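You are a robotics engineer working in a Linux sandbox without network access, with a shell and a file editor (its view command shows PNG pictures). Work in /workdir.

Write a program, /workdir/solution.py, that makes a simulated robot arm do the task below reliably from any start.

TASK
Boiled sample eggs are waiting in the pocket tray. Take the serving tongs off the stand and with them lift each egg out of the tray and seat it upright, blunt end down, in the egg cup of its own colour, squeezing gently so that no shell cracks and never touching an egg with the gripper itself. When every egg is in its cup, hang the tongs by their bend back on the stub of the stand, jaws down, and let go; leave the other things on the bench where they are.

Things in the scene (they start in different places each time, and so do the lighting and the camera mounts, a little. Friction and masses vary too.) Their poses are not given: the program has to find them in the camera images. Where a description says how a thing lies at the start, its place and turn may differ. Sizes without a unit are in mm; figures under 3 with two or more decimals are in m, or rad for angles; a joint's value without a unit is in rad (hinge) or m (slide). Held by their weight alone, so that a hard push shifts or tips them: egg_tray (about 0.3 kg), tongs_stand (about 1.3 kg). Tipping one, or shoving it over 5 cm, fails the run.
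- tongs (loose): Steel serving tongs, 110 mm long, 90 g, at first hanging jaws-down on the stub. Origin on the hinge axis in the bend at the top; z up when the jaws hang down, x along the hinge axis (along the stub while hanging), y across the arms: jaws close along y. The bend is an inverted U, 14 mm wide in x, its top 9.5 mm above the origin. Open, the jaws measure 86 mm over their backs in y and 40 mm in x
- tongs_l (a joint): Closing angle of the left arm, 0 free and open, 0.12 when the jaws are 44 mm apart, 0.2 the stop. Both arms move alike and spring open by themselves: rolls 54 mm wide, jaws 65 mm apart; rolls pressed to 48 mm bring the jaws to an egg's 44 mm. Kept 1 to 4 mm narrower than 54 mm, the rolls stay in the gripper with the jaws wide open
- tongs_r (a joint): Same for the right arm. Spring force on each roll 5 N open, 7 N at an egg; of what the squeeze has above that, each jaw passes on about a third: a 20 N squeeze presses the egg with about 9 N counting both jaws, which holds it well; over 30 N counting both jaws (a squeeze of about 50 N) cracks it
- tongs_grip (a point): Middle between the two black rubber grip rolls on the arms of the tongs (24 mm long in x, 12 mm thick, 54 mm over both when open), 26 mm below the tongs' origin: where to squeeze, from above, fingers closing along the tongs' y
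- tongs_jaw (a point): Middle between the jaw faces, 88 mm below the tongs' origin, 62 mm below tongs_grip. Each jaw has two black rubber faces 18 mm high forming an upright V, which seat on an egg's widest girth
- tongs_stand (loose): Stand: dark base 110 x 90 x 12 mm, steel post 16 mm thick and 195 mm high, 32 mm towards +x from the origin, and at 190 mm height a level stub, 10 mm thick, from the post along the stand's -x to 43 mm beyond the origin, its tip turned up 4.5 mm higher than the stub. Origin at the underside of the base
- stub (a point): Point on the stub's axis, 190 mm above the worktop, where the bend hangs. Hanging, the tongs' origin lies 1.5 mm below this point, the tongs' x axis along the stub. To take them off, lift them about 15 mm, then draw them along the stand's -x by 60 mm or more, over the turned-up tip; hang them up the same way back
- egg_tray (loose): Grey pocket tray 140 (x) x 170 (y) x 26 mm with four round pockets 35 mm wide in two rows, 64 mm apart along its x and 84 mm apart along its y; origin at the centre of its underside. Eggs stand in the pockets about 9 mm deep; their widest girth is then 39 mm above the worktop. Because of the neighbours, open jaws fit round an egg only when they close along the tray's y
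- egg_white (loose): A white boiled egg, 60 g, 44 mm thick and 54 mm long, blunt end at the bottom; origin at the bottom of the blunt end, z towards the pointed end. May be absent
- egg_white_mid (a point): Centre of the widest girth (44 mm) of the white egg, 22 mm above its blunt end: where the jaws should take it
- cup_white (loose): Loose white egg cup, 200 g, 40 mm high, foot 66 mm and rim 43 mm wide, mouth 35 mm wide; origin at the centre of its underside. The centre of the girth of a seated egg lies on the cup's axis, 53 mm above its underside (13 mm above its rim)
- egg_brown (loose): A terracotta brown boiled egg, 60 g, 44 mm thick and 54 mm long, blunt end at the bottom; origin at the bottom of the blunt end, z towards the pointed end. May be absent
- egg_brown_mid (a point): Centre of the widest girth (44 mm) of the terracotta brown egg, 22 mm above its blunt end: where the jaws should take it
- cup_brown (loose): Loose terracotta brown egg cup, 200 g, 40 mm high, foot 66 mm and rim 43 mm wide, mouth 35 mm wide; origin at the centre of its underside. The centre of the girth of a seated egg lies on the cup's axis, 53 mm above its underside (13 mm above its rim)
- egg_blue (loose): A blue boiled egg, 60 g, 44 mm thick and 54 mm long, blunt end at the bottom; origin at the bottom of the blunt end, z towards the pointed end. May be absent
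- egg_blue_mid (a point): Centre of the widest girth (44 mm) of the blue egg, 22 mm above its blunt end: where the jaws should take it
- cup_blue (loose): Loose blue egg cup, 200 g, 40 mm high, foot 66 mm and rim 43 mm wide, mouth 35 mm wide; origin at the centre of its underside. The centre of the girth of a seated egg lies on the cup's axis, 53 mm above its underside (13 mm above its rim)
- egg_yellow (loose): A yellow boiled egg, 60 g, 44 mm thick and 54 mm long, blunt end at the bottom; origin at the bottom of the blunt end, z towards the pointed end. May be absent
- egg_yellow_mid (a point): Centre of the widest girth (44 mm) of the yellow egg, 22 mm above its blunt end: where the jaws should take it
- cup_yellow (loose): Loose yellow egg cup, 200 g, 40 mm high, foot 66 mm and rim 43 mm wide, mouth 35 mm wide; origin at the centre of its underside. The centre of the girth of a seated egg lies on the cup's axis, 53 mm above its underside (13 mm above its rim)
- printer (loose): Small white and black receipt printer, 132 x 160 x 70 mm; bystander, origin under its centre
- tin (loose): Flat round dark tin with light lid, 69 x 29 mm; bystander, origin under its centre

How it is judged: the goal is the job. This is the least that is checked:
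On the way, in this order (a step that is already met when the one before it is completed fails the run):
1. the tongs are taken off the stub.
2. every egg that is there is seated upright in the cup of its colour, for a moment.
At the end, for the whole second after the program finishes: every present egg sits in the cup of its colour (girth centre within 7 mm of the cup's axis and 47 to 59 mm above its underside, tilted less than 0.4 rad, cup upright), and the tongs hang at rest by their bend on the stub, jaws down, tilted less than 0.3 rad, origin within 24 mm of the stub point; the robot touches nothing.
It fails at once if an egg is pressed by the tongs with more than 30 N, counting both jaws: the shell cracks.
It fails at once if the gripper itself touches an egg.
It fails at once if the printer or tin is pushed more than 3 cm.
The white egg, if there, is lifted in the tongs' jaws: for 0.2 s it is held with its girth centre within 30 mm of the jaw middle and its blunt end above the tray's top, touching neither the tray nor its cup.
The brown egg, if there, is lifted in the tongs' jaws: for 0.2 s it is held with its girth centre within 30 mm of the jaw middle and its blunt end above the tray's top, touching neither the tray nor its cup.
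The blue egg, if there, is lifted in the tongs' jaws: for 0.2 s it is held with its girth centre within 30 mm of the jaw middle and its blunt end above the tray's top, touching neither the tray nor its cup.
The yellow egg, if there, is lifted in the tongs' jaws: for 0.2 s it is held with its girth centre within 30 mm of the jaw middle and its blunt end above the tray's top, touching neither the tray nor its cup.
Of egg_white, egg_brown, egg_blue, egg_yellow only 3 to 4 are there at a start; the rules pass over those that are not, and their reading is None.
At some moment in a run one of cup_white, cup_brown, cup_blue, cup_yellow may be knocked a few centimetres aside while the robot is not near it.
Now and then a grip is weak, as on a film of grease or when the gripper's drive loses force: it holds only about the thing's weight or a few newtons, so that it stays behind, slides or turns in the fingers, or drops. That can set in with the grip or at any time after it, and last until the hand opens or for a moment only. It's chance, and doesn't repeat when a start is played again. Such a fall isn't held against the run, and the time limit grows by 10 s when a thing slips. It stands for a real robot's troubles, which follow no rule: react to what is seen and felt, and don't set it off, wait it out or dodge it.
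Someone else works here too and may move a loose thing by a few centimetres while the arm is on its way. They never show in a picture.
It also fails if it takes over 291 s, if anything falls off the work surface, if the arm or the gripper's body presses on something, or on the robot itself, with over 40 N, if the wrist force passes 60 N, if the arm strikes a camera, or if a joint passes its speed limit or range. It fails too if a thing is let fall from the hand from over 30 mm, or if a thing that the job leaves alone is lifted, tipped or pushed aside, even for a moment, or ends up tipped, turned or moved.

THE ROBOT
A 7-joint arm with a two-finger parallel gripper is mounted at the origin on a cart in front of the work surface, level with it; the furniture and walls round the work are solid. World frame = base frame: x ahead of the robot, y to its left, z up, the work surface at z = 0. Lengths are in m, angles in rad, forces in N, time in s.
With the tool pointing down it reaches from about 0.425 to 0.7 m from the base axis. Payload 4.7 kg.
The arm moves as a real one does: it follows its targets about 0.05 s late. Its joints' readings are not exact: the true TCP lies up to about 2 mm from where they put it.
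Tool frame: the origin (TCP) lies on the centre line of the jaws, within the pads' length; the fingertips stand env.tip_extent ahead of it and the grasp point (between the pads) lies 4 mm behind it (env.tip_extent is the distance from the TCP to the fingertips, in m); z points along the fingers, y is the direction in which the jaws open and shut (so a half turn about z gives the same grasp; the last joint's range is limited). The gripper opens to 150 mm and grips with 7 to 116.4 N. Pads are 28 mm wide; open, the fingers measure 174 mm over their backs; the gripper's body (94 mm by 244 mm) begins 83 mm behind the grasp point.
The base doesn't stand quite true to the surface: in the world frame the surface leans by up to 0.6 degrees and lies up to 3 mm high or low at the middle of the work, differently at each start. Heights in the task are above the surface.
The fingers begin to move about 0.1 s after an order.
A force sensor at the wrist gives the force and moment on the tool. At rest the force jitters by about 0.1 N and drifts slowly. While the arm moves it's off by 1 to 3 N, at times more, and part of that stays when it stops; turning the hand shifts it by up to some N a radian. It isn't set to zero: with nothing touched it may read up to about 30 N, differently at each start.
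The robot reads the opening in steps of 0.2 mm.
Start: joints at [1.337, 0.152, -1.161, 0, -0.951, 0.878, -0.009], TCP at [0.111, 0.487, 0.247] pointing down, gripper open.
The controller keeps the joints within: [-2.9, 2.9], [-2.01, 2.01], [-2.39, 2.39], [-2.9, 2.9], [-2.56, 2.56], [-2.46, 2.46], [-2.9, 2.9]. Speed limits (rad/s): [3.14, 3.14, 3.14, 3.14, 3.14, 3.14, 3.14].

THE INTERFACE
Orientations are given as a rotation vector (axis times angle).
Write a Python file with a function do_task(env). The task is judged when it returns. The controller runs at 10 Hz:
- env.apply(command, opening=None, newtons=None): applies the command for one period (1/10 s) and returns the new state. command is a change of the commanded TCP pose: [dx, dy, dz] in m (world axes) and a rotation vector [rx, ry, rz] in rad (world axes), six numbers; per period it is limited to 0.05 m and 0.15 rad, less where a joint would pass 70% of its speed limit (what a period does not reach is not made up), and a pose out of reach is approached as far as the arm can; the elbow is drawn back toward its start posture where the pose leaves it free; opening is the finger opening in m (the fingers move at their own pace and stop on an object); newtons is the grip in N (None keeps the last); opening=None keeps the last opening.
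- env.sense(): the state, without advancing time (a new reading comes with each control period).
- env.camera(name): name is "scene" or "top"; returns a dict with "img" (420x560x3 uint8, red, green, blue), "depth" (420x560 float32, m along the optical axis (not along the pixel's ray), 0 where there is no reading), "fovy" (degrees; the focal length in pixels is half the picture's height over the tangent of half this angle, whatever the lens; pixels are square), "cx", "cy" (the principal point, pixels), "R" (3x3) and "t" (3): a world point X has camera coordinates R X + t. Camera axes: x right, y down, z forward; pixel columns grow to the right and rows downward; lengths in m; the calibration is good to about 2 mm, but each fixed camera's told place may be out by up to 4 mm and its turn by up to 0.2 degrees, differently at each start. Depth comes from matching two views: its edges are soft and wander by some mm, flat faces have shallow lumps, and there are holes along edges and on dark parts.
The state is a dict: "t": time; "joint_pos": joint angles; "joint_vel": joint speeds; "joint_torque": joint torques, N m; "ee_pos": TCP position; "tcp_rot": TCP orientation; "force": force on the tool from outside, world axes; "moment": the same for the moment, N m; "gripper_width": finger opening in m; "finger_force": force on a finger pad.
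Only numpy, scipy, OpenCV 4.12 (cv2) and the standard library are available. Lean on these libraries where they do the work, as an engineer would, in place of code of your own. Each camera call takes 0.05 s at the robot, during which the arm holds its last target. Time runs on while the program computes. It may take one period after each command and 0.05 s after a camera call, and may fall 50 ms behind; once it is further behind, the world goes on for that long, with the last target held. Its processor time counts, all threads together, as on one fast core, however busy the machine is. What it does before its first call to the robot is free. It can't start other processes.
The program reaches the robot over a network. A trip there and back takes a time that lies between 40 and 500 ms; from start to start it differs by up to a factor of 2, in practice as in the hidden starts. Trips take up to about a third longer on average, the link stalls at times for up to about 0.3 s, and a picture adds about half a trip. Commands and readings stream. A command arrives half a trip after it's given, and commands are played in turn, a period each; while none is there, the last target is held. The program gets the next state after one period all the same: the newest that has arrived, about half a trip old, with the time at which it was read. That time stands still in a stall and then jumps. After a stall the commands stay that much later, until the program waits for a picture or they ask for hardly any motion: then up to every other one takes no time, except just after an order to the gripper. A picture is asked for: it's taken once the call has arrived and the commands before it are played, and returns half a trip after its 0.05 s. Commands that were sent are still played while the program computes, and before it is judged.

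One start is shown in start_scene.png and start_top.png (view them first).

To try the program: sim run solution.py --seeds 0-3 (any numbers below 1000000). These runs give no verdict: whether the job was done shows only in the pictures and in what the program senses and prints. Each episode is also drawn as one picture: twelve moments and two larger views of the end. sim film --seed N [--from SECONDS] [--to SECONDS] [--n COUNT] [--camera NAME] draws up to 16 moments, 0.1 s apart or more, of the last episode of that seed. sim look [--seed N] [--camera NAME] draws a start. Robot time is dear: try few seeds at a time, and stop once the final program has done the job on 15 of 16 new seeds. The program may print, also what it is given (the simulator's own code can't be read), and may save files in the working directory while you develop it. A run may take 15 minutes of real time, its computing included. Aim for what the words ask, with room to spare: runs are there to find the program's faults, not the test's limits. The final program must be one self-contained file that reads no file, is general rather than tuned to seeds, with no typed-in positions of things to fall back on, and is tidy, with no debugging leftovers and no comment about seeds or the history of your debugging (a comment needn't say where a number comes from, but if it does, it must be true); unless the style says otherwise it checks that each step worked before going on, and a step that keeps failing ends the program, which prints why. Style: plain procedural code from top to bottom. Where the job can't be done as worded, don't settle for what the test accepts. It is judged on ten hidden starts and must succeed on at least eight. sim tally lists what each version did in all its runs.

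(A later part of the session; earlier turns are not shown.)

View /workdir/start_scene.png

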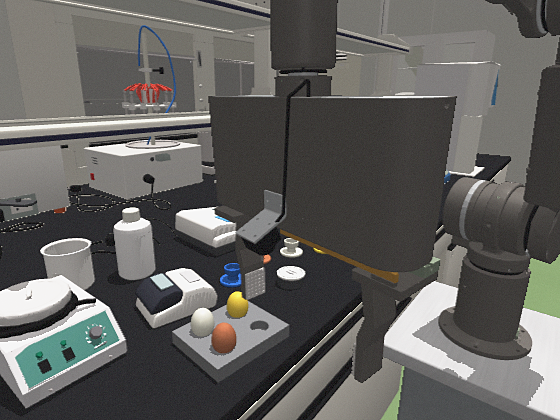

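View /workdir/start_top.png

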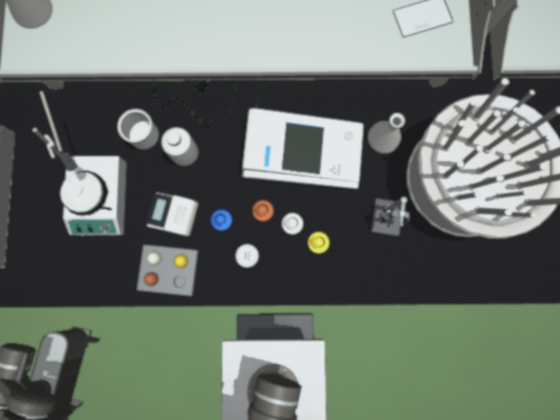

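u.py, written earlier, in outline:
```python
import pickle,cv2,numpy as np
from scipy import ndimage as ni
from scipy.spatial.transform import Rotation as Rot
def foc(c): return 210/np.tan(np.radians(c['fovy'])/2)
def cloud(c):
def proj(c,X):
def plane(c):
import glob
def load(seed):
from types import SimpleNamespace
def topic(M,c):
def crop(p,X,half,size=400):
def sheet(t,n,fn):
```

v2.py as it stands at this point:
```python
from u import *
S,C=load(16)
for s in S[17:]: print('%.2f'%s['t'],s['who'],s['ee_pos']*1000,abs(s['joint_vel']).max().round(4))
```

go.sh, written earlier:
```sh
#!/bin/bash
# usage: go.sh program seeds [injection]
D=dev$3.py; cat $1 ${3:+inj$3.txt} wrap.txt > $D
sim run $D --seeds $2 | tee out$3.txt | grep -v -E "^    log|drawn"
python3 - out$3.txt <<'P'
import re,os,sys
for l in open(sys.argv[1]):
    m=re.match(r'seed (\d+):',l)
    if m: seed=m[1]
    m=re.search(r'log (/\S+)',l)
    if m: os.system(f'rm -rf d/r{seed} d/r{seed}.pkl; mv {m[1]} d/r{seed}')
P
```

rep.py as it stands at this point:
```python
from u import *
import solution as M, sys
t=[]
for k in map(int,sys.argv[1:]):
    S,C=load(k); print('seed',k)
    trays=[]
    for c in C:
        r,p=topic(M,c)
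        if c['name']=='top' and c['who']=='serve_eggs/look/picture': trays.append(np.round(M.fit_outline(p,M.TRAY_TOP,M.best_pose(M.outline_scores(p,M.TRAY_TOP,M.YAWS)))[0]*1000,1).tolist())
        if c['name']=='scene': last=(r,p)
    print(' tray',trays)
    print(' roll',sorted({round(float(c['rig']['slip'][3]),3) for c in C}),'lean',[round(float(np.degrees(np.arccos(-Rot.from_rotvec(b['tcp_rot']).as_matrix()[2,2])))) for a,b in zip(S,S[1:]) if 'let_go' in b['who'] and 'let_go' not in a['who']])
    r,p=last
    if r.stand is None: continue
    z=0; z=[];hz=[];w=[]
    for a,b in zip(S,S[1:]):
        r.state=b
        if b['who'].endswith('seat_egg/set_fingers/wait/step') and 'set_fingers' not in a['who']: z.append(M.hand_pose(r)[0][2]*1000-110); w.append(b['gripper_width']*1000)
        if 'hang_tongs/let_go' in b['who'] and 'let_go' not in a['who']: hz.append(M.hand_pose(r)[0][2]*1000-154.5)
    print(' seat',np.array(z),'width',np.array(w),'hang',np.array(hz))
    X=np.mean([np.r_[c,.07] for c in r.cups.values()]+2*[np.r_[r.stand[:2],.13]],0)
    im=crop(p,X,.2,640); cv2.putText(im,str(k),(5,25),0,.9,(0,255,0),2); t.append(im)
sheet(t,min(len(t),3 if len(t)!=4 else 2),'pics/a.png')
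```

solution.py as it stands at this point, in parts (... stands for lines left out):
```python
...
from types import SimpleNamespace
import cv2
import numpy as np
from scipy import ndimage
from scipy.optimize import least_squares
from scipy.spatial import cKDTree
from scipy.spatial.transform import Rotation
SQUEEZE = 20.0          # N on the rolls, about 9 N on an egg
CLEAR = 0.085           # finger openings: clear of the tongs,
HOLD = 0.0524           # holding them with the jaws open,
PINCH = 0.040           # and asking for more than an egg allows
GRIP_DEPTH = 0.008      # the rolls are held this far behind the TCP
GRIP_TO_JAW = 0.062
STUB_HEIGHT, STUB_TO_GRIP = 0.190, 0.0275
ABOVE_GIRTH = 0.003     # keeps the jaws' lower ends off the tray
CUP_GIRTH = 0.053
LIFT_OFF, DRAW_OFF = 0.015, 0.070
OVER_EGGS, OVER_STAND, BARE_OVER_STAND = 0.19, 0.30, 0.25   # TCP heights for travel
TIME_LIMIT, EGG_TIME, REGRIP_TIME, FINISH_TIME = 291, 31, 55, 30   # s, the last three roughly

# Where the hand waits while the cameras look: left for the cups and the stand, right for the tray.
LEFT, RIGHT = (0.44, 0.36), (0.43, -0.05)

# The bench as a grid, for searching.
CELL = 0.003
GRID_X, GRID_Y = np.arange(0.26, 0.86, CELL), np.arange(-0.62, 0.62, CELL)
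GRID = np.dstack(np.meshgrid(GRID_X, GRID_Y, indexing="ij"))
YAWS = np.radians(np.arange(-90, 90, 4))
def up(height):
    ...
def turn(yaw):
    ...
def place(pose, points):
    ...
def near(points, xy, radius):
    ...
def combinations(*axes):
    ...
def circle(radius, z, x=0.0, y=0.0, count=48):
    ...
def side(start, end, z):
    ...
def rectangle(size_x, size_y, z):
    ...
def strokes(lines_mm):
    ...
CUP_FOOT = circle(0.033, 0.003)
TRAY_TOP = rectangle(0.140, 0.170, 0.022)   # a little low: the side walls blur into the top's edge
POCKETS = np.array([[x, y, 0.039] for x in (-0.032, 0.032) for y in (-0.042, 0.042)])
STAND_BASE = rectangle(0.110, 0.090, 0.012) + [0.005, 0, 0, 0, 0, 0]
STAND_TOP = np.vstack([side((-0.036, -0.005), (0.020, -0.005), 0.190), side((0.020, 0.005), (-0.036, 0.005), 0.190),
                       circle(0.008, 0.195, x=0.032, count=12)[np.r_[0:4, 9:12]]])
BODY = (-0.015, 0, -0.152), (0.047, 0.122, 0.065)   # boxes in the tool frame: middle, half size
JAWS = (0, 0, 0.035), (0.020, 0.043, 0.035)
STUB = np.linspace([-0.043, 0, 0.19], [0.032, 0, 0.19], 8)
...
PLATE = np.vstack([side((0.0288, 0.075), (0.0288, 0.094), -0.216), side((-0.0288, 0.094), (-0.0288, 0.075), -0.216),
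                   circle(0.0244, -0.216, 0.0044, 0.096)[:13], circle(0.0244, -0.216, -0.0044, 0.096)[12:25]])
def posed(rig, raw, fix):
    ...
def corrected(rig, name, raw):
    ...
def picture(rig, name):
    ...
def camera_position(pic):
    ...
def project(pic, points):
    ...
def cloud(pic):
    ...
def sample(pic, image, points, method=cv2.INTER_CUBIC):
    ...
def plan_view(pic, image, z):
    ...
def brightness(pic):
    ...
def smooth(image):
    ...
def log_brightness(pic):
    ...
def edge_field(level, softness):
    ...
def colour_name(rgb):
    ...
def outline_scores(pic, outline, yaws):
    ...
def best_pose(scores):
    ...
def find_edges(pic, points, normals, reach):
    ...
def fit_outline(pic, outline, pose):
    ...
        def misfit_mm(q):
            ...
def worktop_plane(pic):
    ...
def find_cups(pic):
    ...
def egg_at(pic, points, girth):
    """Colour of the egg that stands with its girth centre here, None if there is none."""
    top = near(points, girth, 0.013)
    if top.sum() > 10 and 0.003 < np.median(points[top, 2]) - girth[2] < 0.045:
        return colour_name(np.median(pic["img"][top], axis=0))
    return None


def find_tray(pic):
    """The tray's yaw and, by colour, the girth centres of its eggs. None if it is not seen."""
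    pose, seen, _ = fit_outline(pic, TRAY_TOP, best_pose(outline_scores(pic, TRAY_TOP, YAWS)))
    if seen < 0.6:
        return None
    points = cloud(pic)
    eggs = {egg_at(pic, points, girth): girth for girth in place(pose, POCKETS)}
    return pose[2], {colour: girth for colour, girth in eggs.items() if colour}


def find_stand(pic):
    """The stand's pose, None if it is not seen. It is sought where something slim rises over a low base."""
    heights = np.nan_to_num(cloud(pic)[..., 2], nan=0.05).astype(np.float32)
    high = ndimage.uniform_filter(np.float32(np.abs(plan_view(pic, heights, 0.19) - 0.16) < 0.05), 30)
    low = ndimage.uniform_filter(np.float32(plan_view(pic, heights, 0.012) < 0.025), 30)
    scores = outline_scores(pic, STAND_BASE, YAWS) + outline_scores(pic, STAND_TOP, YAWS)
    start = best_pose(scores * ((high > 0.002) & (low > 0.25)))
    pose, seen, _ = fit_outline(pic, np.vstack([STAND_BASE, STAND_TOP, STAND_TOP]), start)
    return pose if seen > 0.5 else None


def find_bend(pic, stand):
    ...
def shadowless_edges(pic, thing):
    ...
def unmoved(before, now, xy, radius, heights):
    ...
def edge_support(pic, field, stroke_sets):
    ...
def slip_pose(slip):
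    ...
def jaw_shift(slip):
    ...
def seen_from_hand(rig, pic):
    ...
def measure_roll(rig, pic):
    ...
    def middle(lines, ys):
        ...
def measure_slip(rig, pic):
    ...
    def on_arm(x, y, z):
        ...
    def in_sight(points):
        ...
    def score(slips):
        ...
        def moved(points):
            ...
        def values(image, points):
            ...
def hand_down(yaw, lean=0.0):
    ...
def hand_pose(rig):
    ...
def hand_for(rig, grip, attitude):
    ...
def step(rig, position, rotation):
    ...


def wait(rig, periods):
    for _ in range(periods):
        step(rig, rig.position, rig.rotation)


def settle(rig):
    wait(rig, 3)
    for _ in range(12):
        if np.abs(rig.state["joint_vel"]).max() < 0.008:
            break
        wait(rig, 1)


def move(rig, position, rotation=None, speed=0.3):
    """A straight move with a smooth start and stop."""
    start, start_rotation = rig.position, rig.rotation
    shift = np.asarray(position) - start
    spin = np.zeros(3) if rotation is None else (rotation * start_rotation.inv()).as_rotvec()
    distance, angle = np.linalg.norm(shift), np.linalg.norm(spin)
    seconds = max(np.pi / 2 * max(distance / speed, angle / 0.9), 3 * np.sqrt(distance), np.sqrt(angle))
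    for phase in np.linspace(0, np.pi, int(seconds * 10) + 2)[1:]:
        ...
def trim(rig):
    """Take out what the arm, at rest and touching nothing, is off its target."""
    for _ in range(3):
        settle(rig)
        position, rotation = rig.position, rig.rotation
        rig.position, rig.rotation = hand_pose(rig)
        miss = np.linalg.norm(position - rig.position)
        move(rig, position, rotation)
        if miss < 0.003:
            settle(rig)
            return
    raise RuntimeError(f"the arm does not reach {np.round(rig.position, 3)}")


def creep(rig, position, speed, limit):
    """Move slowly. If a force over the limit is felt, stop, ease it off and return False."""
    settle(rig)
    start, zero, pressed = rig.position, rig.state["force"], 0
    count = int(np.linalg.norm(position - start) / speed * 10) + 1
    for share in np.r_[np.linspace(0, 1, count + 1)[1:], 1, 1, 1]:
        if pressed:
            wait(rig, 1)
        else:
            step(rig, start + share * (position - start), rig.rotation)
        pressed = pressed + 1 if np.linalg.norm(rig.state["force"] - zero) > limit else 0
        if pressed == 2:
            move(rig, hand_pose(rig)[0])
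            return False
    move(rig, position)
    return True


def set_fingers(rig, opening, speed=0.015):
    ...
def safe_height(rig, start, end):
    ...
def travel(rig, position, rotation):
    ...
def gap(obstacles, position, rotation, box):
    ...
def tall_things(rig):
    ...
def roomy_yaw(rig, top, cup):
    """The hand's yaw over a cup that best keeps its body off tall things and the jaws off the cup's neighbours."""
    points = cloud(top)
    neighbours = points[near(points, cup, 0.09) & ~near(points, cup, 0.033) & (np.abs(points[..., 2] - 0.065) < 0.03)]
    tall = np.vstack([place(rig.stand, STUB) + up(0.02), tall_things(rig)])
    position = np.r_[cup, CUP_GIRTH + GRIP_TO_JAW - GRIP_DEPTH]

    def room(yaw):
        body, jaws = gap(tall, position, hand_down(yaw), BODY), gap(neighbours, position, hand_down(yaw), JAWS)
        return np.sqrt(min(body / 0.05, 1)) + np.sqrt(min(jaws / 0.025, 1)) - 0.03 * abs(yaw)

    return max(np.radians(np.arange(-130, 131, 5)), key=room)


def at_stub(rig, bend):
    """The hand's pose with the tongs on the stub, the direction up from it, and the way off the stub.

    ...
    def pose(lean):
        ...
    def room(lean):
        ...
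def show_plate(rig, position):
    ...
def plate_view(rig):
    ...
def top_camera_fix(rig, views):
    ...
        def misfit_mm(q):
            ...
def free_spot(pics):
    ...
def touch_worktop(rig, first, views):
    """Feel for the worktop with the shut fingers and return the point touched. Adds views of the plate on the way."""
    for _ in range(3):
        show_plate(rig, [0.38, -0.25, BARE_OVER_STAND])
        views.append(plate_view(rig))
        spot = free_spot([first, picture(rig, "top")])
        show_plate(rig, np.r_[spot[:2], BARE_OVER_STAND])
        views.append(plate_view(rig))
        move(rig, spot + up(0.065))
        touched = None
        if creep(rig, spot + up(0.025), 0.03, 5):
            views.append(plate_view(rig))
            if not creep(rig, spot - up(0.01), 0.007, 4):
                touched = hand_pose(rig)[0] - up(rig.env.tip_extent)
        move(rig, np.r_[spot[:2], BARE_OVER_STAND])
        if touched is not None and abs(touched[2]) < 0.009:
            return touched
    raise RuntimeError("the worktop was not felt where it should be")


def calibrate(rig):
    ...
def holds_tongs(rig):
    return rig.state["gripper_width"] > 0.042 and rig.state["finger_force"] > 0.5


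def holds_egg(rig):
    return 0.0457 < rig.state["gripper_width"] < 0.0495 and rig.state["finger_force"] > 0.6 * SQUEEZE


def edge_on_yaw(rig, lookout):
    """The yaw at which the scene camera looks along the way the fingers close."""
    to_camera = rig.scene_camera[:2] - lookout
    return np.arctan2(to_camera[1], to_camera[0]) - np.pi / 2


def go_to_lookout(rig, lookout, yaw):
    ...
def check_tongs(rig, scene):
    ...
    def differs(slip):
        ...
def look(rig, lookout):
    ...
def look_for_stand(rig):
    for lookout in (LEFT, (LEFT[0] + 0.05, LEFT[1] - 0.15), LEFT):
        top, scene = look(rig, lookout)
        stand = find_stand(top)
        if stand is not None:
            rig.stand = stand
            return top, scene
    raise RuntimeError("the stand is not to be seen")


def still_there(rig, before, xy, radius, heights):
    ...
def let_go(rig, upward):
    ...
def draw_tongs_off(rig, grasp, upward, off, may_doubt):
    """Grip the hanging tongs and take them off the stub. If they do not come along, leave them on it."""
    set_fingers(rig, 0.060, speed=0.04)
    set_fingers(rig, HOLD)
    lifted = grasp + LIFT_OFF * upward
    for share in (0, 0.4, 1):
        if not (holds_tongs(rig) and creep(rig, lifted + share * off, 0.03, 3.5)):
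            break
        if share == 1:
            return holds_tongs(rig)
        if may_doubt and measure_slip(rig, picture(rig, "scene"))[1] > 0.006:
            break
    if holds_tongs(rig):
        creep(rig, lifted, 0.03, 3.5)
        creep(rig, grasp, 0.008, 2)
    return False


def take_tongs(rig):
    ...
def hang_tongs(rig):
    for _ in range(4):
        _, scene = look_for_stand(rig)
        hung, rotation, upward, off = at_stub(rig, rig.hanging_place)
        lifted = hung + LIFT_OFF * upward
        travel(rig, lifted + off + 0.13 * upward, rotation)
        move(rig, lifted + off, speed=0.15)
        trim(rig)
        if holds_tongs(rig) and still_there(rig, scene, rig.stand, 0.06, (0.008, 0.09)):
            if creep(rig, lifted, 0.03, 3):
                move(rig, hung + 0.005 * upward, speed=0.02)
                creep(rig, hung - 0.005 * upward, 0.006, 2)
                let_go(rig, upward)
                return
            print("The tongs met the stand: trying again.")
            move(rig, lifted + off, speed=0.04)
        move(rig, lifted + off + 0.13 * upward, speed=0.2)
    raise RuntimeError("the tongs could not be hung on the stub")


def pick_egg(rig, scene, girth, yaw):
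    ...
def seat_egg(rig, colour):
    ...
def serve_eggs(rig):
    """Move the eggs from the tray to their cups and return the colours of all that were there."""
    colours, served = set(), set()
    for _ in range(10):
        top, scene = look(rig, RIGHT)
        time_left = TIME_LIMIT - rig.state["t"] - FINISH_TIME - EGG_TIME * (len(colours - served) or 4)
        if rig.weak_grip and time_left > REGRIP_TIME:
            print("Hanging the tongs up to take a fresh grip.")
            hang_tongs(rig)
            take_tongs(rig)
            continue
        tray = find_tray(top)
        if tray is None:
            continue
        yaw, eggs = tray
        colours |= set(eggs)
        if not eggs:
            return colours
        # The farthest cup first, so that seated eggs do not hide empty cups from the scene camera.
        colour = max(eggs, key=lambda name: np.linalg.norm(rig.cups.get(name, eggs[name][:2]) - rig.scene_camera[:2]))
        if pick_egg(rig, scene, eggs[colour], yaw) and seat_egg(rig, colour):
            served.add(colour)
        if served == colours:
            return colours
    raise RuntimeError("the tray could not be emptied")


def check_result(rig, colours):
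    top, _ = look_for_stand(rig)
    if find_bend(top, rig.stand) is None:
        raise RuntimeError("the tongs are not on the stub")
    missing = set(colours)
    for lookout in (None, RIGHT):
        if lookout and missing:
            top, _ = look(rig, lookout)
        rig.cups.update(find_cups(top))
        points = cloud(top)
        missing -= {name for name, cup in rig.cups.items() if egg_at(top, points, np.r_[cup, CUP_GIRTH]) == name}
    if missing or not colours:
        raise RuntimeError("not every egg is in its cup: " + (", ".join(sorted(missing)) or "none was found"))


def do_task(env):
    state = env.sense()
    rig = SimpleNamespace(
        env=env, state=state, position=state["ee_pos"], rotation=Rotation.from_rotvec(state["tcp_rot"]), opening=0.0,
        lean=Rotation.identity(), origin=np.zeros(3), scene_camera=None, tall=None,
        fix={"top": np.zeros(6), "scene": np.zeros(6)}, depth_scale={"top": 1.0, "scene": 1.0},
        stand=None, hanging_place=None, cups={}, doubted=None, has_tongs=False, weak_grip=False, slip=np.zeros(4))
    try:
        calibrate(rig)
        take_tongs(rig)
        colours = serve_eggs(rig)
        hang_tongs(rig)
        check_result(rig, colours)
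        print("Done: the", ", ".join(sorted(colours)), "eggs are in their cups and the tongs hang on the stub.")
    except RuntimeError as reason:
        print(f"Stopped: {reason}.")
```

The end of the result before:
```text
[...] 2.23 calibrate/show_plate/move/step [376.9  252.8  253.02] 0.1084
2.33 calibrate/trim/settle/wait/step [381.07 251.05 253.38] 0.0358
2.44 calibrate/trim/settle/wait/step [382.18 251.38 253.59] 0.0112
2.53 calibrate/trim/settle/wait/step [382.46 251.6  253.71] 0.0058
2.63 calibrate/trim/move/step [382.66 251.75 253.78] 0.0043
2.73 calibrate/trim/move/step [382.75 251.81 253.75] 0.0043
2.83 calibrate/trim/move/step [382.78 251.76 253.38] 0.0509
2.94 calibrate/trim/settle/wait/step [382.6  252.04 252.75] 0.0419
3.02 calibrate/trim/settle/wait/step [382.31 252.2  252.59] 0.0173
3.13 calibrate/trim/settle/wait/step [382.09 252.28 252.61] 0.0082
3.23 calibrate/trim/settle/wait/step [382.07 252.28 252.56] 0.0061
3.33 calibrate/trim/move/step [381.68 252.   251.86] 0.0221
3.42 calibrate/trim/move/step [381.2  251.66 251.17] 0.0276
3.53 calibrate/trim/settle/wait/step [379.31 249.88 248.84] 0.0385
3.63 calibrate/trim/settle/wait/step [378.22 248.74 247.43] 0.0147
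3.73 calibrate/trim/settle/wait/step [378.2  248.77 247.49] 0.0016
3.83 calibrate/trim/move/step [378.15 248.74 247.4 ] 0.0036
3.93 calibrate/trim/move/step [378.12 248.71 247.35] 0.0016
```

```bash
cd /workdir; python3 - <<'E'
s=open('solution.py').read()
def rep(a,b):
    global s
    assert s.count(a)>=1,a
    s=s.replace(a,b)
rep('''def settle(rig):
    wait(rig, 3)
''','''def catch_up(rig):
    """Get a reading from after the last command, however slow the link: a picture waits for the commands before it."""
    rig.env.camera("top")
    wait(rig, 1)


def settle(rig):
    catch_up(rig)
''')
rep('''        wait(rig, 1)
    wait(rig, 6)
''','''        wait(rig, 1)
    wait(rig, 3)
    catch_up(rig)
''')
rep('''    for _ in range(3):
        settle(rig)
        position, rotation = rig.position, rig.rotation
        rig.position, rig.rotation = hand_pose(rig)
        miss = np.linalg.norm(position - rig.position)
        move(rig, position, rotation)
        if miss < 0.003:
            settle(rig)
            return
''','''    settle(rig)
    for allowed in (0.003, 0.003, 0.004, 0.005):
        position, rotation = rig.position, rig.rotation
        rig.position, rig.rotation = hand_pose(rig)
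        miss = np.linalg.norm(position - rig.position)
        move(rig, position, rotation)
        wait(rig, 1)
        settle(rig)
        if miss < allowed:
            return
''')
open('solution.py','w').write(s)
s=open('wrap.txt').read()
s=s.replace("w=s.who(); r=s.rig\n","w=s.who(); r=s.rig\n        if w.endswith('catch_up'): return c\n")
open('wrap.txt','w').write(s)
s=open('rep.py').read()
s=s.replace("    trays=[]","    trays=[]; last=None").replace("    r,p=last\n","    if last is None: continue\n    r,p=last\n")
open('rep.py','w').write(s)
E
./go.sh solution.py 16 C > oC & ./go.sh solution.py 17-19 > oA; wait; cat oC oA; python3 rep.py 16 17 18 19
```

View /workdir/pics/a.png

```text
seed 16: ran (234.97 s, 15.32 s of it while the program computed)
  peaks (forces smoothed over 0.04 s; joint_speed as a share of its limit): {'wrist_N': 13.83, 'joint_speed': 0.33}; upsets: ['cup_white was moved 20 mm at 11.4 s']
  printed:
    INJECT slid 8 mm, turned -0.15
    The tongs have slipped: their jaws are off by [11. -2.  7.] mm.
    Hanging the tongs up to take a fresh grip.
    Done: the blue, brown, white, yellow eggs are in their cups and the tongs hang on the stub.
1 run
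seed 17: ran (161.22 s, 10.68 s of it while the program computed)
  peaks (forces smoothed over 0.04 s; joint_speed as a share of its limit): {'wrist_N': 19.26, 'joint_speed': 0.36}; upsets: ['cup_blue knocked at 37.7 s']
  printed:
    Done: the blue, white, yellow eggs are in their cups and the tongs hang on the stub.
seed 18: ran (160.62 s, 10.19 s of it while the program computed)
  peaks (forces smoothed over 0.04 s; joint_speed as a share of its limit): {'wrist_N': 13.73, 'joint_speed': 0.47}; upsets: ['cup_brown knocked at 7.3 s', 'cup_white was moved 35 mm at 10.8 s']
  printed:
    Done: the blue, brown, yellow eggs are in their cups and the tongs hang on the stub.
seed 19: ran (152.27 s, 10.33 s of it while the program computed)
  peaks (forces smoothed over 0.04 s; joint_speed as a share of its limit): {'wrist_N': 21.03, 'joint_speed': 0.34}; upsets: ['cup_yellow knocked at 11.6 s']
  printed:
    Done: the blue, brown, white eggs are in their cups and the tongs hang on the stub.
3 run
seed 16
 tray [[451.3, 323.7, -0.2], [451.2, 323.8, 1.9], [451.2, 323.8, 2.2], [451.2, 323.8, 1.9], [451.2, 323.8, 1.8]]
 roll [0.0, 0.025, 0.03, 0.068] lean [10, 1]
 seat [ 7.4  -1.04 -1.03 -1.33] width [47.12 47.28 47.28 47.28] hang [ 6.54 -1.28]
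seed 17
 tray [[506.0, 345.3, -78.3], [506.0, 345.2, -78.0], [506.0, 345.7, -73.7]]
 roll [0.0, 0.039] lean [3]
 seat [ 2.25  1.83 -0.28] width [47.12 47.12 47.12] hang [-4.07]
seed 18
 tray [[369.9, 338.2, -378.1], [369.9, 338.2, -378.2], [370.0, 338.7, -380.2]]
 roll [0.0, 0.029] lean [2]
 seat [-0.26  2.74  0.92] width [47.12 46.97 47.12] hang [-3.14]
seed 19
 tray [[386.6, 354.9, -164.0], [386.5, 355.1, -163.4], [386.6, 355.4, -159.5]]
 roll [0.0, 0.021] lean [2]
 seat [-0.53 -0.56 -0.58] width [47.12 47.12 47.12] hang [-2.06]
```

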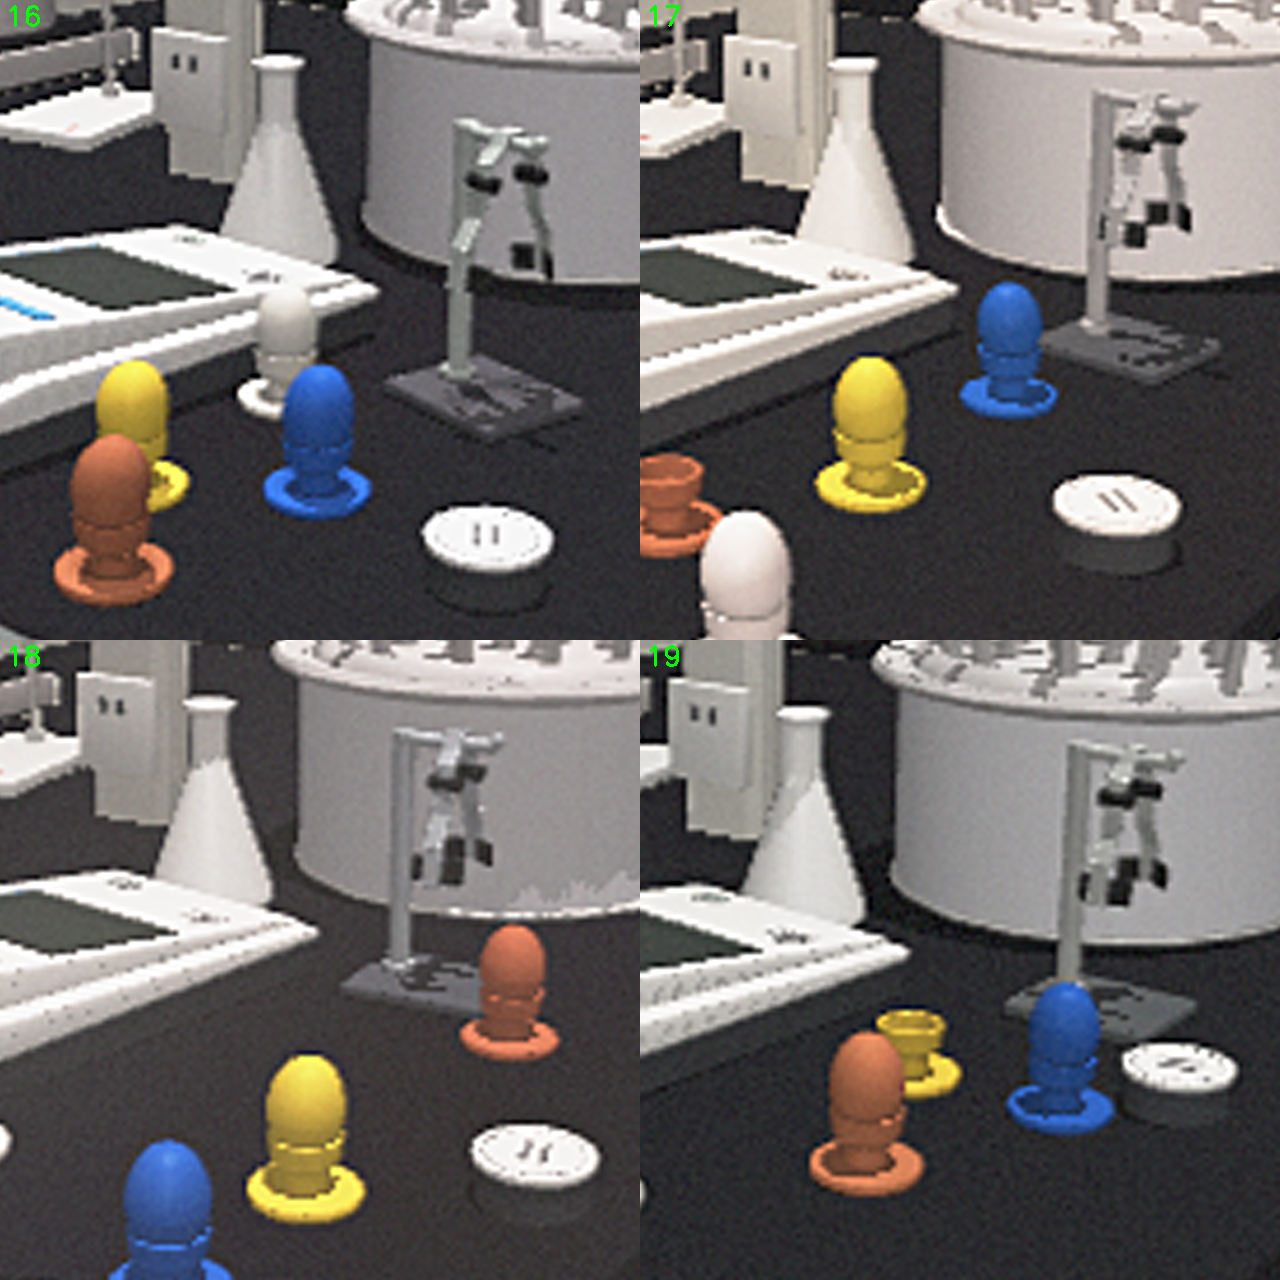

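```bash
cd /workdir; python3 - <<'E'
s=open('solution.py').read()
def rep(a,b):
    global s
    assert s.count(a)==1,a
    s=s.replace(a,b)
rep("move(rig, spot + up(0.065))","move(rig, spot + up(0.06))")
rep("creep(rig, spot + up(0.025), 0.03, 5)","creep(rig, spot + up(0.025), 0.013, 5)")
rep("np.arange(-130, 131, 5)","np.arange(-120, 121, 5)")
rep('''def find_tray(pic):''','''def share_at_height(pic, z, low, high):
    """For every grid cell, the share of its surroundings, seen at level z, that lies between two heights."""
    heights = plan_view(pic, np.nan_to_num(cloud(pic)[..., 2], nan=0.08).astype(np.float32), z)
    return ndimage.uniform_filter(np.float32((heights > low) & (heights < high)), 30)


def find_tray(pic):''')
rep('''    pose, seen, _ = fit_outline(pic, TRAY_TOP, best_pose(outline_scores(pic, TRAY_TOP, YAWS)))
''','''    scores = outline_scores(pic, TRAY_TOP, YAWS) * (share_at_height(pic, 0.026, 0.015, 0.042) > 0.3)
    pose, seen, _ = fit_outline(pic, TRAY_TOP, best_pose(scores))
''')
i=s.index("    heights = np.nan_to_num(cloud(pic)[..., 2], nan=0.05)"); j=s.index("    pose, seen, _ = fit_outline(pic, np.vstack([STAND_BASE")
s=s[:i]+'''    likely = (share_at_height(pic, 0.19, 0.11, 0.21) > 0.002) & (share_at_height(pic, 0.012, -0.02, 0.025) > 0.25)
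    start = best_pose((outline_scores(pic, STAND_BASE, YAWS) + outline_scores(pic, STAND_TOP, YAWS)) * likely)
'''+s[j:]
rep('''    for _ in range(4):
        _, scene = look_for_stand(rig)''','''    for attempt in range(4):
        _, scene = look_for_stand(rig)''')
rep('''        if holds_tongs(rig) and still_there(rig, scene, rig.stand, 0.06, (0.008, 0.09)):
''','''        slid = not holds_tongs(rig) or (attempt == 0 and has_slid(rig))
        if not slid and still_there(rig, scene, rig.stand, 0.06, (0.008, 0.09)):
''')
rep('''may_doubt and measure_slip(rig, picture(rig, "scene"))[1] > 0.006''','''may_doubt and has_slid(rig)''')
rep('''def edge_on_yaw''','''def has_slid(rig):
    """Whether the tongs have slid down in the fingers, which shows even from far."""
    return measure_slip(rig, picture(rig, "scene"))[1] > rig.slip[1] + 0.006


def edge_on_yaw''')
rep('''    colours, served = set(), set()
    for _ in range(10):
        top, scene = look(rig, RIGHT)
''','''    colours, served, lookout = set(), set(), RIGHT
    for _ in range(10):
        top, scene = look(rig, lookout)
''')
rep('''        if tray is None:
            continue''','''        if tray is None:
            lookout = FAR_RIGHT if lookout == RIGHT else RIGHT
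            continue''')
rep("LEFT, RIGHT = (0.44, 0.36), (0.43, -0.05)","LEFT, MIDDLE, RIGHT, FAR_RIGHT = (0.44, 0.36), (0.49, 0.21), (0.43, -0.05), (0.41, -0.18)")
rep("(LEFT, (LEFT[0] + 0.05, LEFT[1] - 0.15), LEFT)","(LEFT, MIDDLE, LEFT)")
rep('''    missing = set(colours)
    for lookout in (None, RIGHT):
        if lookout and missing:
            top, _ = look(rig, lookout)
        rig.cups.update(find_cups(top))
        points = cloud(top)
        missing -= {name for name, cup in rig.cups.items() if egg_at(top, points, np.r_[cup, CUP_GIRTH]) == name}
''','''    missing = colours - seated_eggs(top)
    if missing:
        missing -= seated_eggs(look(rig, RIGHT)[0])
''')
rep('''def share_at_height''','''def seated_eggs(pic):
    points = cloud(pic)
    return {colour for colour, cup in find_cups(pic).items() if egg_at(pic, points, np.r_[cup, CUP_GIRTH]) == colour}


def share_at_height''')
open('solution.py','w').write(s)
E
cat > v2.py <<'E'
from u import *
import solution as M
for k in range(0,20):
  S,C=load(k); o=[]
  for c in C:
    if c['name']!='top': continue
    r,p=topic(M,c)
    if c['tag']=='tray' or c['who']=='serve_eggs/look/picture': t=M.find_tray(p); o.append(t and len(t[1]))
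    if c['tag']=='end' or 'check_result' in c['who']: st=M.find_stand(p); o.append((st is not None and round(M.find_bend(p,st)*1000,1).item(),len(M.seated_eggs(p))))
  print(k,o)
E
python3 v2.py; sed -n '/^# -* moving/,$p' solution.py
```

```text
0 [4]
1 [3, (-8.3, 2)]
2 [4, (-7.0, 3)]
3 [3, 2, 1, (-6.1, 3)]
4 [3, (-6.0, 3)]
5 [3, (-6.5, 3)]
6 [3, (-7.2, 2)]
7 [3, 2, 1, (-7.4, 3)]
8 [4, 3, 2, 1, (-4.3, 4)]
9 [4, (-7.4, 4)]
10 [3, (-7.0, 3)]
11 [4, 3, 2, 1, (-3.0, 4)]
12 [4, 3, 2, 1, (-6.9, 4)]
13 [3, 2, 1, 1, (-6.2, 3)]
14 [3, 3, 2, 1, (-3.6, 3)]
15 [4, 4, 3, 2, 1, (-7.5, 4)]
16 [4, 3, 3, 2, 1, (-6.6, 4)]
17 [3, 2, 1, (-6.6, 3)]
18 [3, 2, 1, (-7.1, 3)]
19 [3, 2, 1, (-5.4, 3)]
# ---------------------------------------------------------------- moving

def hand_down(yaw, lean=0.0):
    return Rotation.from_euler("ZXY", [yaw, lean, np.pi])


def hand_pose(rig):
    back = rig.lean.inv()
    return back.apply(rig.state["ee_pos"] - rig.origin), back * Rotation.from_rotvec(rig.state["tcp_rot"])


def hand_for(rig, grip, attitude):
    """The hand's pose that gives the tongs an attitude, with the middle of their rolls at grip."""
    offset, tilt = slip_pose(rig.slip)
    rotation = attitude * tilt.inv()
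    return grip - rotation.apply(offset), rotation


def step(rig, position, rotation):
    change = rig.lean.apply([position - rig.position, (rotation * rig.rotation.inv()).as_rotvec()])
    rig.state = rig.env.apply(change.ravel(), rig.opening, SQUEEZE)
    rig.position, rig.rotation = position, rotation


def wait(rig, periods):
    for _ in range(periods):
        step(rig, rig.position, rig.rotation)


def catch_up(rig):
    """Get a reading from after the last command, however slow the link: a picture waits for the commands before it."""
    rig.env.camera("top")
    wait(rig, 1)


def settle(rig):
    catch_up(rig)
    for _ in range(12):
        if np.abs(rig.state["joint_vel"]).max() < 0.008:
            break
        wait(rig, 1)


def move(rig, position, rotation=None, speed=0.3):
    """A straight move with a smooth start and stop."""
    start, start_rotation = rig.position, rig.rotation
    shift = np.asarray(position) - start
    spin = np.zeros(3) if rotation is None else (rotation * start_rotation.inv()).as_rotvec()
    distance, angle = np.linalg.norm(shift), np.linalg.norm(spin)
    seconds = max(np.pi / 2 * max(distance / speed, angle / 0.9), 3 * np.sqrt(distance), np.sqrt(angle))
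    for phase in np.linspace(0, np.pi, int(seconds * 10) + 2)[1:]:
        share = (1 - np.cos(phase)) / 2
        step(rig, start + share * shift, Rotation.from_rotvec(share * spin) * start_rotation)


def trim(rig):
    """Take out what the arm, at rest and touching nothing, is off its target."""
    settle(rig)
    for allowed in (0.003, 0.003, 0.004, 0.005):
        position, rotation = rig.position, rig.rotation
        rig.position, rig.rotation = hand_pose(rig)
        miss = np.linalg.norm(position - rig.position)
        move(rig, position, rotation)
        wait(rig, 1)
        settle(rig)
        if miss < allowed:
            return
    raise RuntimeError(f"the arm does not reach {np.round(rig.position, 3)}")


def creep(rig, position, speed, limit):
    """Move slowly. If a force over the limit is felt, stop, ease it off and return False."""
    settle(rig)
    start, zero, pressed = rig.position, rig.state["force"], 0
    count = int(np.linalg.norm(position - start) / speed * 10) + 1
    for share in np.r_[np.linspace(0, 1, count + 1)[1:], 1, 1, 1]:
        if pressed:
            wait(rig, 1)
        else:
            step(rig, start + share * (position - start), rig.rotation)
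        pressed = pressed + 1 if np.linalg.norm(rig.state["force"] - zero) > limit else 0
        if pressed == 2:
            move(rig, hand_pose(rig)[0])
            return False
    move(rig, position)
    return True


def set_fingers(rig, opening, speed=0.015):
    for width in np.linspace(rig.opening, opening, int(abs(opening - rig.opening) / speed * 10) + 2)[1:]:
        rig.opening = width
        wait(rig, 1)
    wait(rig, 3)
    catch_up(rig)


def safe_height(rig, start, end):
    """TCP height at which whatever the hand carries clears everything between two places."""
    if not rig.has_tongs:
        return BARE_OVER_STAND
    path = cKDTree(np.linspace(start[:2], end[:2], 40))
    by_stand = path.query(place(rig.stand, STUB)[:, :2])[0].min() < 0.095
    return (OVER_STAND if by_stand else OVER_EGGS) + max(rig.slip[1], 0)


def travel(rig, position, rotation):
    """Straight up, across and straight down."""
    height = max(safe_height(rig, rig.position, position), position[2])
    if rig.position[2] < height - 0.005:
        move(rig, np.r_[rig.position[:2], height], speed=0.2)
    move(rig, np.r_[position[:2], height], rotation)
    move(rig, position, speed=0.2)


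def gap(obstacles, position, rotation, box):
    """Distance from a box in the tool frame, (middle, half size), to the nearest obstacle."""
    local = (obstacles - position) @ rotation.as_matrix() - box[0]
    return np.linalg.norm(np.clip(np.abs(local) - box[1], 0, None), axis=1).min(initial=1.0)


def tall_things(rig):
    """Points of the furniture that rises above the stand."""
    return rig.tall[~near(rig.tall, rig.stand, 0.05)]


def roomy_yaw(rig, top, cup):
    """The hand's yaw over a cup that best keeps its body off tall things and the jaws off the cup's neighbours."""
    points = cloud(top)
    neighbours = points[near(points, cup, 0.09) & ~near(points, cup, 0.033) & (np.abs(points[..., 2] - 0.065) < 0.03)]
    tall = np.vstack([place(rig.stand, STUB) + up(0.02), tall_things(rig)])
    position = np.r_[cup, CUP_GIRTH + GRIP_TO_JAW - GRIP_DEPTH]

    def room(yaw):
        body, jaws = gap(tall, position, hand_down(yaw), BODY), gap(neighbours, position, hand_down(yaw), JAWS)
        return np.sqrt(min(body / 0.05, 1)) + np.sqrt(min(jaws / 0.025, 1)) - 0.03 * abs(yaw)

    return max(np.radians(np.arange(-120, 121, 5)), key=room)


def at_stub(rig, bend):
    """The hand's pose with the tongs on the stub, the direction up from it, and the way off the stub.

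    The tongs swing freely on the stub, so the hand can lean sideways to keep its body off the furniture.
    """
    stub, off = place(rig.stand, [bend, 0, STUB_HEIGHT]), turn(rig.stand[2]) @ [-DRAW_OFF, 0, 0]
    tall = tall_things(rig)

    def pose(lean):
        attitude = hand_down(rig.stand[2], lean)
        return *hand_for(rig, stub + attitude.apply(up(STUB_TO_GRIP)), attitude), -attitude.apply(up(1))

    def room(lean):
        position, rotation, upward = pose(lean)
        least = min(gap(tall, position + rise * upward + share * off, rotation, BODY)
                    for rise in (0, 0.06, 0.12) for share in (0, 0.5, 1))
        return min(least, 0.022) - 0.01 * abs(lean)

    return *pose(max(np.linspace(-0.35, 0.35, 15), key=room)), off


# ---------------------------------------------------------------- calibration

def show_plate(rig, position):
    move(rig, position, hand_down(np.arctan2(position[1], position[0]) - 0.4), speed=0.35)


def plate_view(rig):
    settle(rig)
    raw = rig.env.camera("top")
    wait(rig, 1)
    position, rotation = hand_pose(rig)
    return raw, rotation.apply(PLATE[:, :3]) + position, rotation.apply(PLATE[:, 3:])


def top_camera_fix(rig, views):
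    """The small correction of the top camera's pose that puts the plate's edge where the arm says it is."""
    fix = np.zeros(6)
    for reach in (0.014, 0.007, 0.005):
        marks = []
        for raw, points, normals in views:
            pic = posed(rig, raw, fix)
            offset, steepness = find_edges(pic, points, normals, reach)
            edges = points + offset[:, None] * normals
            good = (steepness > 5) & (sample(pic, brightness(pic), (edges + 0.005 * normals)[None])[0] < 100)
            one_mm = project(pic, edges + 0.001 * normals) - project(pic, edges)
            to_mm = one_mm / np.sum(one_mm ** 2, axis=1, keepdims=True)
            marks.append((raw, points[good], project(pic, edges[good]), to_mm[good]))

        def misfit_mm(q):
            return np.concatenate([np.sum((pixels - project(posed(rig, raw, q), points)) * to_mm, axis=1)
                                   for raw, points, pixels, to_mm in marks])

        fix = least_squares(lambda q: np.r_[misfit_mm(q), q[:3] / 0.004, q[3:] / 0.0012], fix,
                            loss="soft_l1", f_scale=0.7, x_scale=0.001).x
    if np.sum(np.abs(misfit_mm(fix)) < 1) < 40:
        raise RuntimeError("the top camera does not show the hand well enough for calibration")
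    return fix


def free_spot(pics):
    """A bare place near the middle of the bench with room for the fingers and the gripper's body."""
    plane = worktop_plane(pics[0])
    points = np.vstack([cloud(pic).reshape(-1, 3) for pic in pics])
    points = points[(points[:, 2] < 0.21) & (points[:, 0] > 0.25)]
    height = points[:, 2] - points[:, :2] @ plane[:2] - plane[2]
    radius, angle = combinations(np.arange(0.43, 0.63, 0.01), np.arange(-0.6, 0.6, 0.03)).T
    spots = np.c_[radius * np.cos(angle), radius * np.sin(angle)]
    room = np.minimum(cKDTree(points[height > 0.014, :2]).query(spots)[0] - 0.03,
                      cKDTree(points[height > 0.065, :2]).query(spots)[0] - 0.125)
    spot = spots[np.argmax(np.minimum(room, 0.06) - 0.05 * np.abs(spots[:, 1]))]
    return np.r_[spot, spot @ plane[:2] + plane[2]]


def touch_worktop(rig, first, views):
    """Feel for the worktop with the shut fingers and return the point touched. Adds views of the plate on the way."""
    for _ in range(3):
        show_plate(rig, [0.38, -0.25, BARE_OVER_STAND])
        views.append(plate_view(rig))
        spot = free_spot([first, picture(rig, "top")])
        show_plate(rig, np.r_[spot[:2], BARE_OVER_STAND])
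        views.append(plate_view(rig))
        move(rig, spot + up(0.06))
        touched = None
        if creep(rig, spot + up(0.025), 0.013, 5):
            views.append(plate_view(rig))
            if not creep(rig, spot - up(0.01), 0.007, 4):
                touched = hand_pose(rig)[0] - up(rig.env.tip_extent)
        move(rig, np.r_[spot[:2], BARE_OVER_STAND])
        if touched is not None and abs(touched[2]) < 0.009:
            return touched
    raise RuntimeError("the worktop was not felt where it should be")


def calibrate(rig):
    """Fit the top camera to the arm, then find the worktop's frame: its slope by sight, its height by touch."""
    raw = rig.env.camera("top")
    first = corrected(rig, "top", raw)
    show_plate(rig, [0.38, 0.25, BARE_OVER_STAND])
    trim(rig)
    views = [plate_view(rig)]
    touched = touch_worktop(rig, first, views)
    slope = (worktop_plane(first) + worktop_plane(picture(rig, "scene")))[:2] / 2
    rig.fix["top"] = top_camera_fix(rig, views)
    rig.lean, rig.origin = Rotation.from_rotvec([slope[1], -slope[0], 0]), up(touched[2] - slope @ touched[:2])
    rig.position, rig.rotation = rig.lean.inv().apply(rig.position - rig.origin), rig.lean.inv() * rig.rotation
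    for name in ("top", "scene"):
        pic = picture(rig, name)
        height = camera_position(pic)[2]
        rig.depth_scale[name] = height / (height - worktop_plane(pic) @ np.r_[touched[:2], 1])
    rig.scene_camera = camera_position(pic)
    points = cloud(corrected(rig, "top", raw))
    rig.tall = points[(points[..., 2] > 0.213) & (points[..., 0] > 0.35)]


# ---------------------------------------------------------------- looking and checking

def holds_tongs(rig):
    return rig.state["gripper_width"] > 0.042 and rig.state["finger_force"] > 0.5


def holds_egg(rig):
    return 0.0457 < rig.state["gripper_width"] < 0.0495 and rig.state["finger_force"] > 0.6 * SQUEEZE


def has_slid(rig):
    """Whether the tongs have slid down in the fingers, which shows even from far."""
    return measure_slip(rig, picture(rig, "scene"))[1] > rig.slip[1] + 0.006


def edge_on_yaw(rig, lookout):
    """The yaw at which the scene camera looks along the way the fingers close."""
    to_camera = rig.scene_camera[:2] - lookout
    return np.arctan2(to_camera[1], to_camera[0]) - np.pi / 2


def go_to_lookout(rig, lookout, yaw):
    travel(rig, np.r_[lookout, safe_height(rig, lookout, lookout)], hand_down(yaw))
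    settle(rig)


def check_tongs(rig, scene):
    """Keep rig.slip up to date. A change counts only if two close views, one from either side, show it too."""
    def differs(slip):
        return np.any(np.abs(jaw_shift(slip) - jaw_shift(rig.slip)) > [0.006, 0.007, 0.0035])

    if not holds_tongs(rig):
        raise RuntimeError("the tongs have fallen out of the fingers")
    if not differs(measure_slip(rig, scene)):
        return
    slips = []
    for angle in (0.6, -0.6):
        go_to_lookout(rig, LEFT, edge_on_yaw(rig, LEFT) + angle)
        slips.append(measure_slip(rig, picture(rig, "scene")))
    if differs(np.mean(slips, axis=0)):
        rig.slip, rig.weak_grip = np.mean(slips, axis=0), True
        print("The tongs have slipped: their jaws are off by", np.round(jaw_shift(rig.slip) * 1000), "mm.")


def look(rig, lookout):
    """Go to a lookout, take the top and the scene picture, and check the tongs if they are in the hand."""
    go_to_lookout(rig, lookout, edge_on_yaw(rig, lookout) - 0.6)
    top, scene = picture(rig, "top"), picture(rig, "scene")
    if rig.has_tongs:
        check_tongs(rig, scene)
    return top, scene


def look_for_stand(rig):
    for lookout in (LEFT, MIDDLE, LEFT):
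        top, scene = look(rig, lookout)
        stand = find_stand(top)
        if stand is not None:
            rig.stand = stand
            return top, scene
    raise RuntimeError("the stand is not to be seen")


def still_there(rig, before, xy, radius, heights):
    """Last check before an approach. If the scene camera is in doubt, a fresh top picture that agrees settles it."""
    if unmoved(before, picture(rig, "scene"), xy, radius, heights):
        return True
    if rig.doubted is not None and near(rig.doubted, xy, 0.002):
        return True
    print("The thing at", np.round(xy[:2], 3), "may have been moved: looking again.")
    rig.doubted = np.array(xy)
    return False


# ---------------------------------------------------------------- the job

def let_go(rig, upward):
    set_fingers(rig, 0.060)
    set_fingers(rig, CLEAR, speed=0.03)
    rig.has_tongs, rig.weak_grip, rig.slip = False, False, np.zeros(4)
    move(rig, rig.position + 0.1 * upward, speed=0.12)


def draw_tongs_off(rig, grasp, upward, off, may_doubt):
    """Grip the hanging tongs and take them off the stub. If they do not come along, leave them on it."""
    set_fingers(rig, 0.060, speed=0.04)
    set_fingers(rig, HOLD)
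    lifted = grasp + LIFT_OFF * upward
    for share in (0, 0.4, 1):
        if not (holds_tongs(rig) and creep(rig, lifted + share * off, 0.03, 3.5)):
            break
        if share == 1:
            return holds_tongs(rig)
        if may_doubt and has_slid(rig):
            break
    if holds_tongs(rig):
        creep(rig, lifted, 0.03, 3.5)
        creep(rig, grasp, 0.008, 2)
    return False


def take_tongs(rig):
    grips = 0
    for _ in range(5):
        top, scene = look_for_stand(rig)
        rig.cups.update(find_cups(top))
        bend = find_bend(top, rig.stand)
        if bend is None:
            raise RuntimeError("the tongs are not on the stub")
        grasp, rotation, upward, off = at_stub(rig, bend)
        rig.opening = CLEAR
        travel(rig, grasp + 0.105 * upward, rotation)
        trim(rig)
        if not still_there(rig, scene, rig.stand, 0.06, (0.025, 0.18)):
            continue
        move(rig, grasp + 0.055 * upward, speed=0.1)
        if not creep(rig, grasp, 0.04, 4):
            move(rig, grasp + 0.105 * upward, speed=0.1)
            continue
        # From so far the scene camera can be wrong about a slip: after two grips, leave that to the nearer lookout.
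        grips += 1
        if draw_tongs_off(rig, grasp, upward, off, may_doubt=grips <= 2):
            rig.has_tongs = True
            if rig.hanging_place is None:
                rig.hanging_place = bend
            move(rig, rig.position + 0.13 * upward, speed=0.2)
            go_to_lookout(rig, LEFT, edge_on_yaw(rig, LEFT) - np.pi / 2)
            rig.slip = np.array([0, 0, 0, measure_roll(rig, picture(rig, "scene"))])
            return
        print("The tongs did not come along: gripping them again.")
        let_go(rig, upward)
    raise RuntimeError("the tongs could not be taken off the stub")


def hang_tongs(rig):
    for attempt in range(4):
        _, scene = look_for_stand(rig)
        hung, rotation, upward, off = at_stub(rig, rig.hanging_place)
        lifted = hung + LIFT_OFF * upward
        travel(rig, lifted + off + 0.13 * upward, rotation)
        move(rig, lifted + off, speed=0.15)
        trim(rig)
        slid = not holds_tongs(rig) or (attempt == 0 and has_slid(rig))
        if not slid and still_there(rig, scene, rig.stand, 0.06, (0.008, 0.09)):
            if creep(rig, lifted, 0.03, 3):
                move(rig, hung + 0.005 * upward, speed=0.02)
                creep(rig, hung - 0.005 * upward, 0.006, 2)
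                let_go(rig, upward)
                return
            print("The tongs met the stand: trying again.")
            move(rig, lifted + off, speed=0.04)
        move(rig, lifted + off + 0.13 * upward, speed=0.2)
    raise RuntimeError("the tongs could not be hung on the stub")


def pick_egg(rig, scene, girth, yaw):
    at_egg, rotation = hand_for(rig, girth + up(GRIP_TO_JAW + ABOVE_GIRTH), hand_down(yaw))
    travel(rig, at_egg + up(0.06), rotation)
    trim(rig)
    if not (holds_tongs(rig) and still_there(rig, scene, girth, 0.03, (0.034, 0.08))):
        return False
    if creep(rig, at_egg, 0.035, 4):
        set_fingers(rig, PINCH)
        if holds_egg(rig):
            move(rig, at_egg + up(0.012), speed=0.015)
            settle(rig)
            if holds_egg(rig):
                return True
            move(rig, at_egg, speed=0.04)
        rig.weak_grip |= rig.state["finger_force"] < 0.6 * SQUEEZE
        set_fingers(rig, HOLD)
    print("The jaws did not get the egg: trying again.")
    move(rig, at_egg + up(0.06), speed=0.08)
    return False


def seat_egg(rig, colour):
    lookout = LEFT
    for _ in range(6):
        top, scene = look(rig, lookout)
        if not holds_egg(rig):
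            print(f"The {colour} egg has dropped out of the jaws.")
            rig.weak_grip |= rig.state["finger_force"] < 0.6 * SQUEEZE
            set_fingers(rig, HOLD)
            return False
        cups, stand = find_cups(top), find_stand(top)
        rig.cups.update(cups)
        if stand is not None:
            rig.stand = stand
        if colour not in cups:
            lookout = RIGHT if lookout == LEFT else LEFT
            continue
        grip = np.r_[cups[colour], CUP_GIRTH + GRIP_TO_JAW + ABOVE_GIRTH]
        seated, rotation = hand_for(rig, grip, hand_down(roomy_yaw(rig, top, cups[colour])))
        travel(rig, seated + up(0.04), rotation)
        trim(rig)
        if not (holds_egg(rig) and still_there(rig, scene, cups[colour], 0.036, (0.008, 0.045))):
            continue
        if creep(rig, seated + up(0.008), 0.025, 4):
            creep(rig, seated - up(0.005), 0.006, 3)
            if hand_pose(rig)[0][2] < seated[2] + 0.006:
                set_fingers(rig, HOLD)
                move(rig, seated + up(0.05), speed=0.08)
                return True
        print(f"The {colour} egg does not go down into its cup: looking again.")
    raise RuntimeError(f"the {colour} egg could not be seated")


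def serve_eggs(rig):
    """Move the eggs from the tray to their cups and return the colours of all that were there."""
    colours, served, lookout = set(), set(), RIGHT
    for _ in range(10):
        top, scene = look(rig, lookout)
        time_left = TIME_LIMIT - rig.state["t"] - FINISH_TIME - EGG_TIME * (len(colours - served) or 4)
        if rig.weak_grip and time_left > REGRIP_TIME:
            print("Hanging the tongs up to take a fresh grip.")
            hang_tongs(rig)
            take_tongs(rig)
            continue
        tray = find_tray(top)
        if tray is None:
            lookout = FAR_RIGHT if lookout == RIGHT else RIGHT
            continue
        yaw, eggs = tray
        colours |= set(eggs)
        if not eggs:
            return colours
        # The farthest cup first, so that seated eggs do not hide empty cups from the scene camera.
        colour = max(eggs, key=lambda name: np.linalg.norm(rig.cups.get(name, eggs[name][:2]) - rig.scene_camera[:2]))
        if pick_egg(rig, scene, eggs[colour], yaw) and seat_egg(rig, colour):
            served.add(colour)
        if served == colours:
            return colours
    raise RuntimeError("the tray could not be emptied")


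def check_result(rig, colours):
    top, _ = look_for_stand(rig)
    if find_bend(top, rig.stand) is None:
        raise RuntimeError("the tongs are not on the stub")
    missing = colours - seated_eggs(top)
    if missing:
        missing -= seated_eggs(look(rig, RIGHT)[0])
    if missing or not colours:
        raise RuntimeError("not every egg is in its cup: " + (", ".join(sorted(missing)) or "none was found"))


def do_task(env):
    state = env.sense()
    rig = SimpleNamespace(
        env=env, state=state, position=state["ee_pos"], rotation=Rotation.from_rotvec(state["tcp_rot"]), opening=0.0,
        lean=Rotation.identity(), origin=np.zeros(3), scene_camera=None, tall=None,
        fix={"top": np.zeros(6), "scene": np.zeros(6)}, depth_scale={"top": 1.0, "scene": 1.0},
        stand=None, hanging_place=None, cups={}, doubted=None, has_tongs=False, weak_grip=False, slip=np.zeros(4))
    try:
        calibrate(rig)
        take_tongs(rig)
        colours = serve_eggs(rig)
        hang_tongs(rig)
        check_result(rig, colours)
        print("Done: the", ", ".join(sorted(colours)), "eggs are in their cups and the tongs hang on the stub.")
    except RuntimeError as reason:
        print(f"Stopped: {reason}.")
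```

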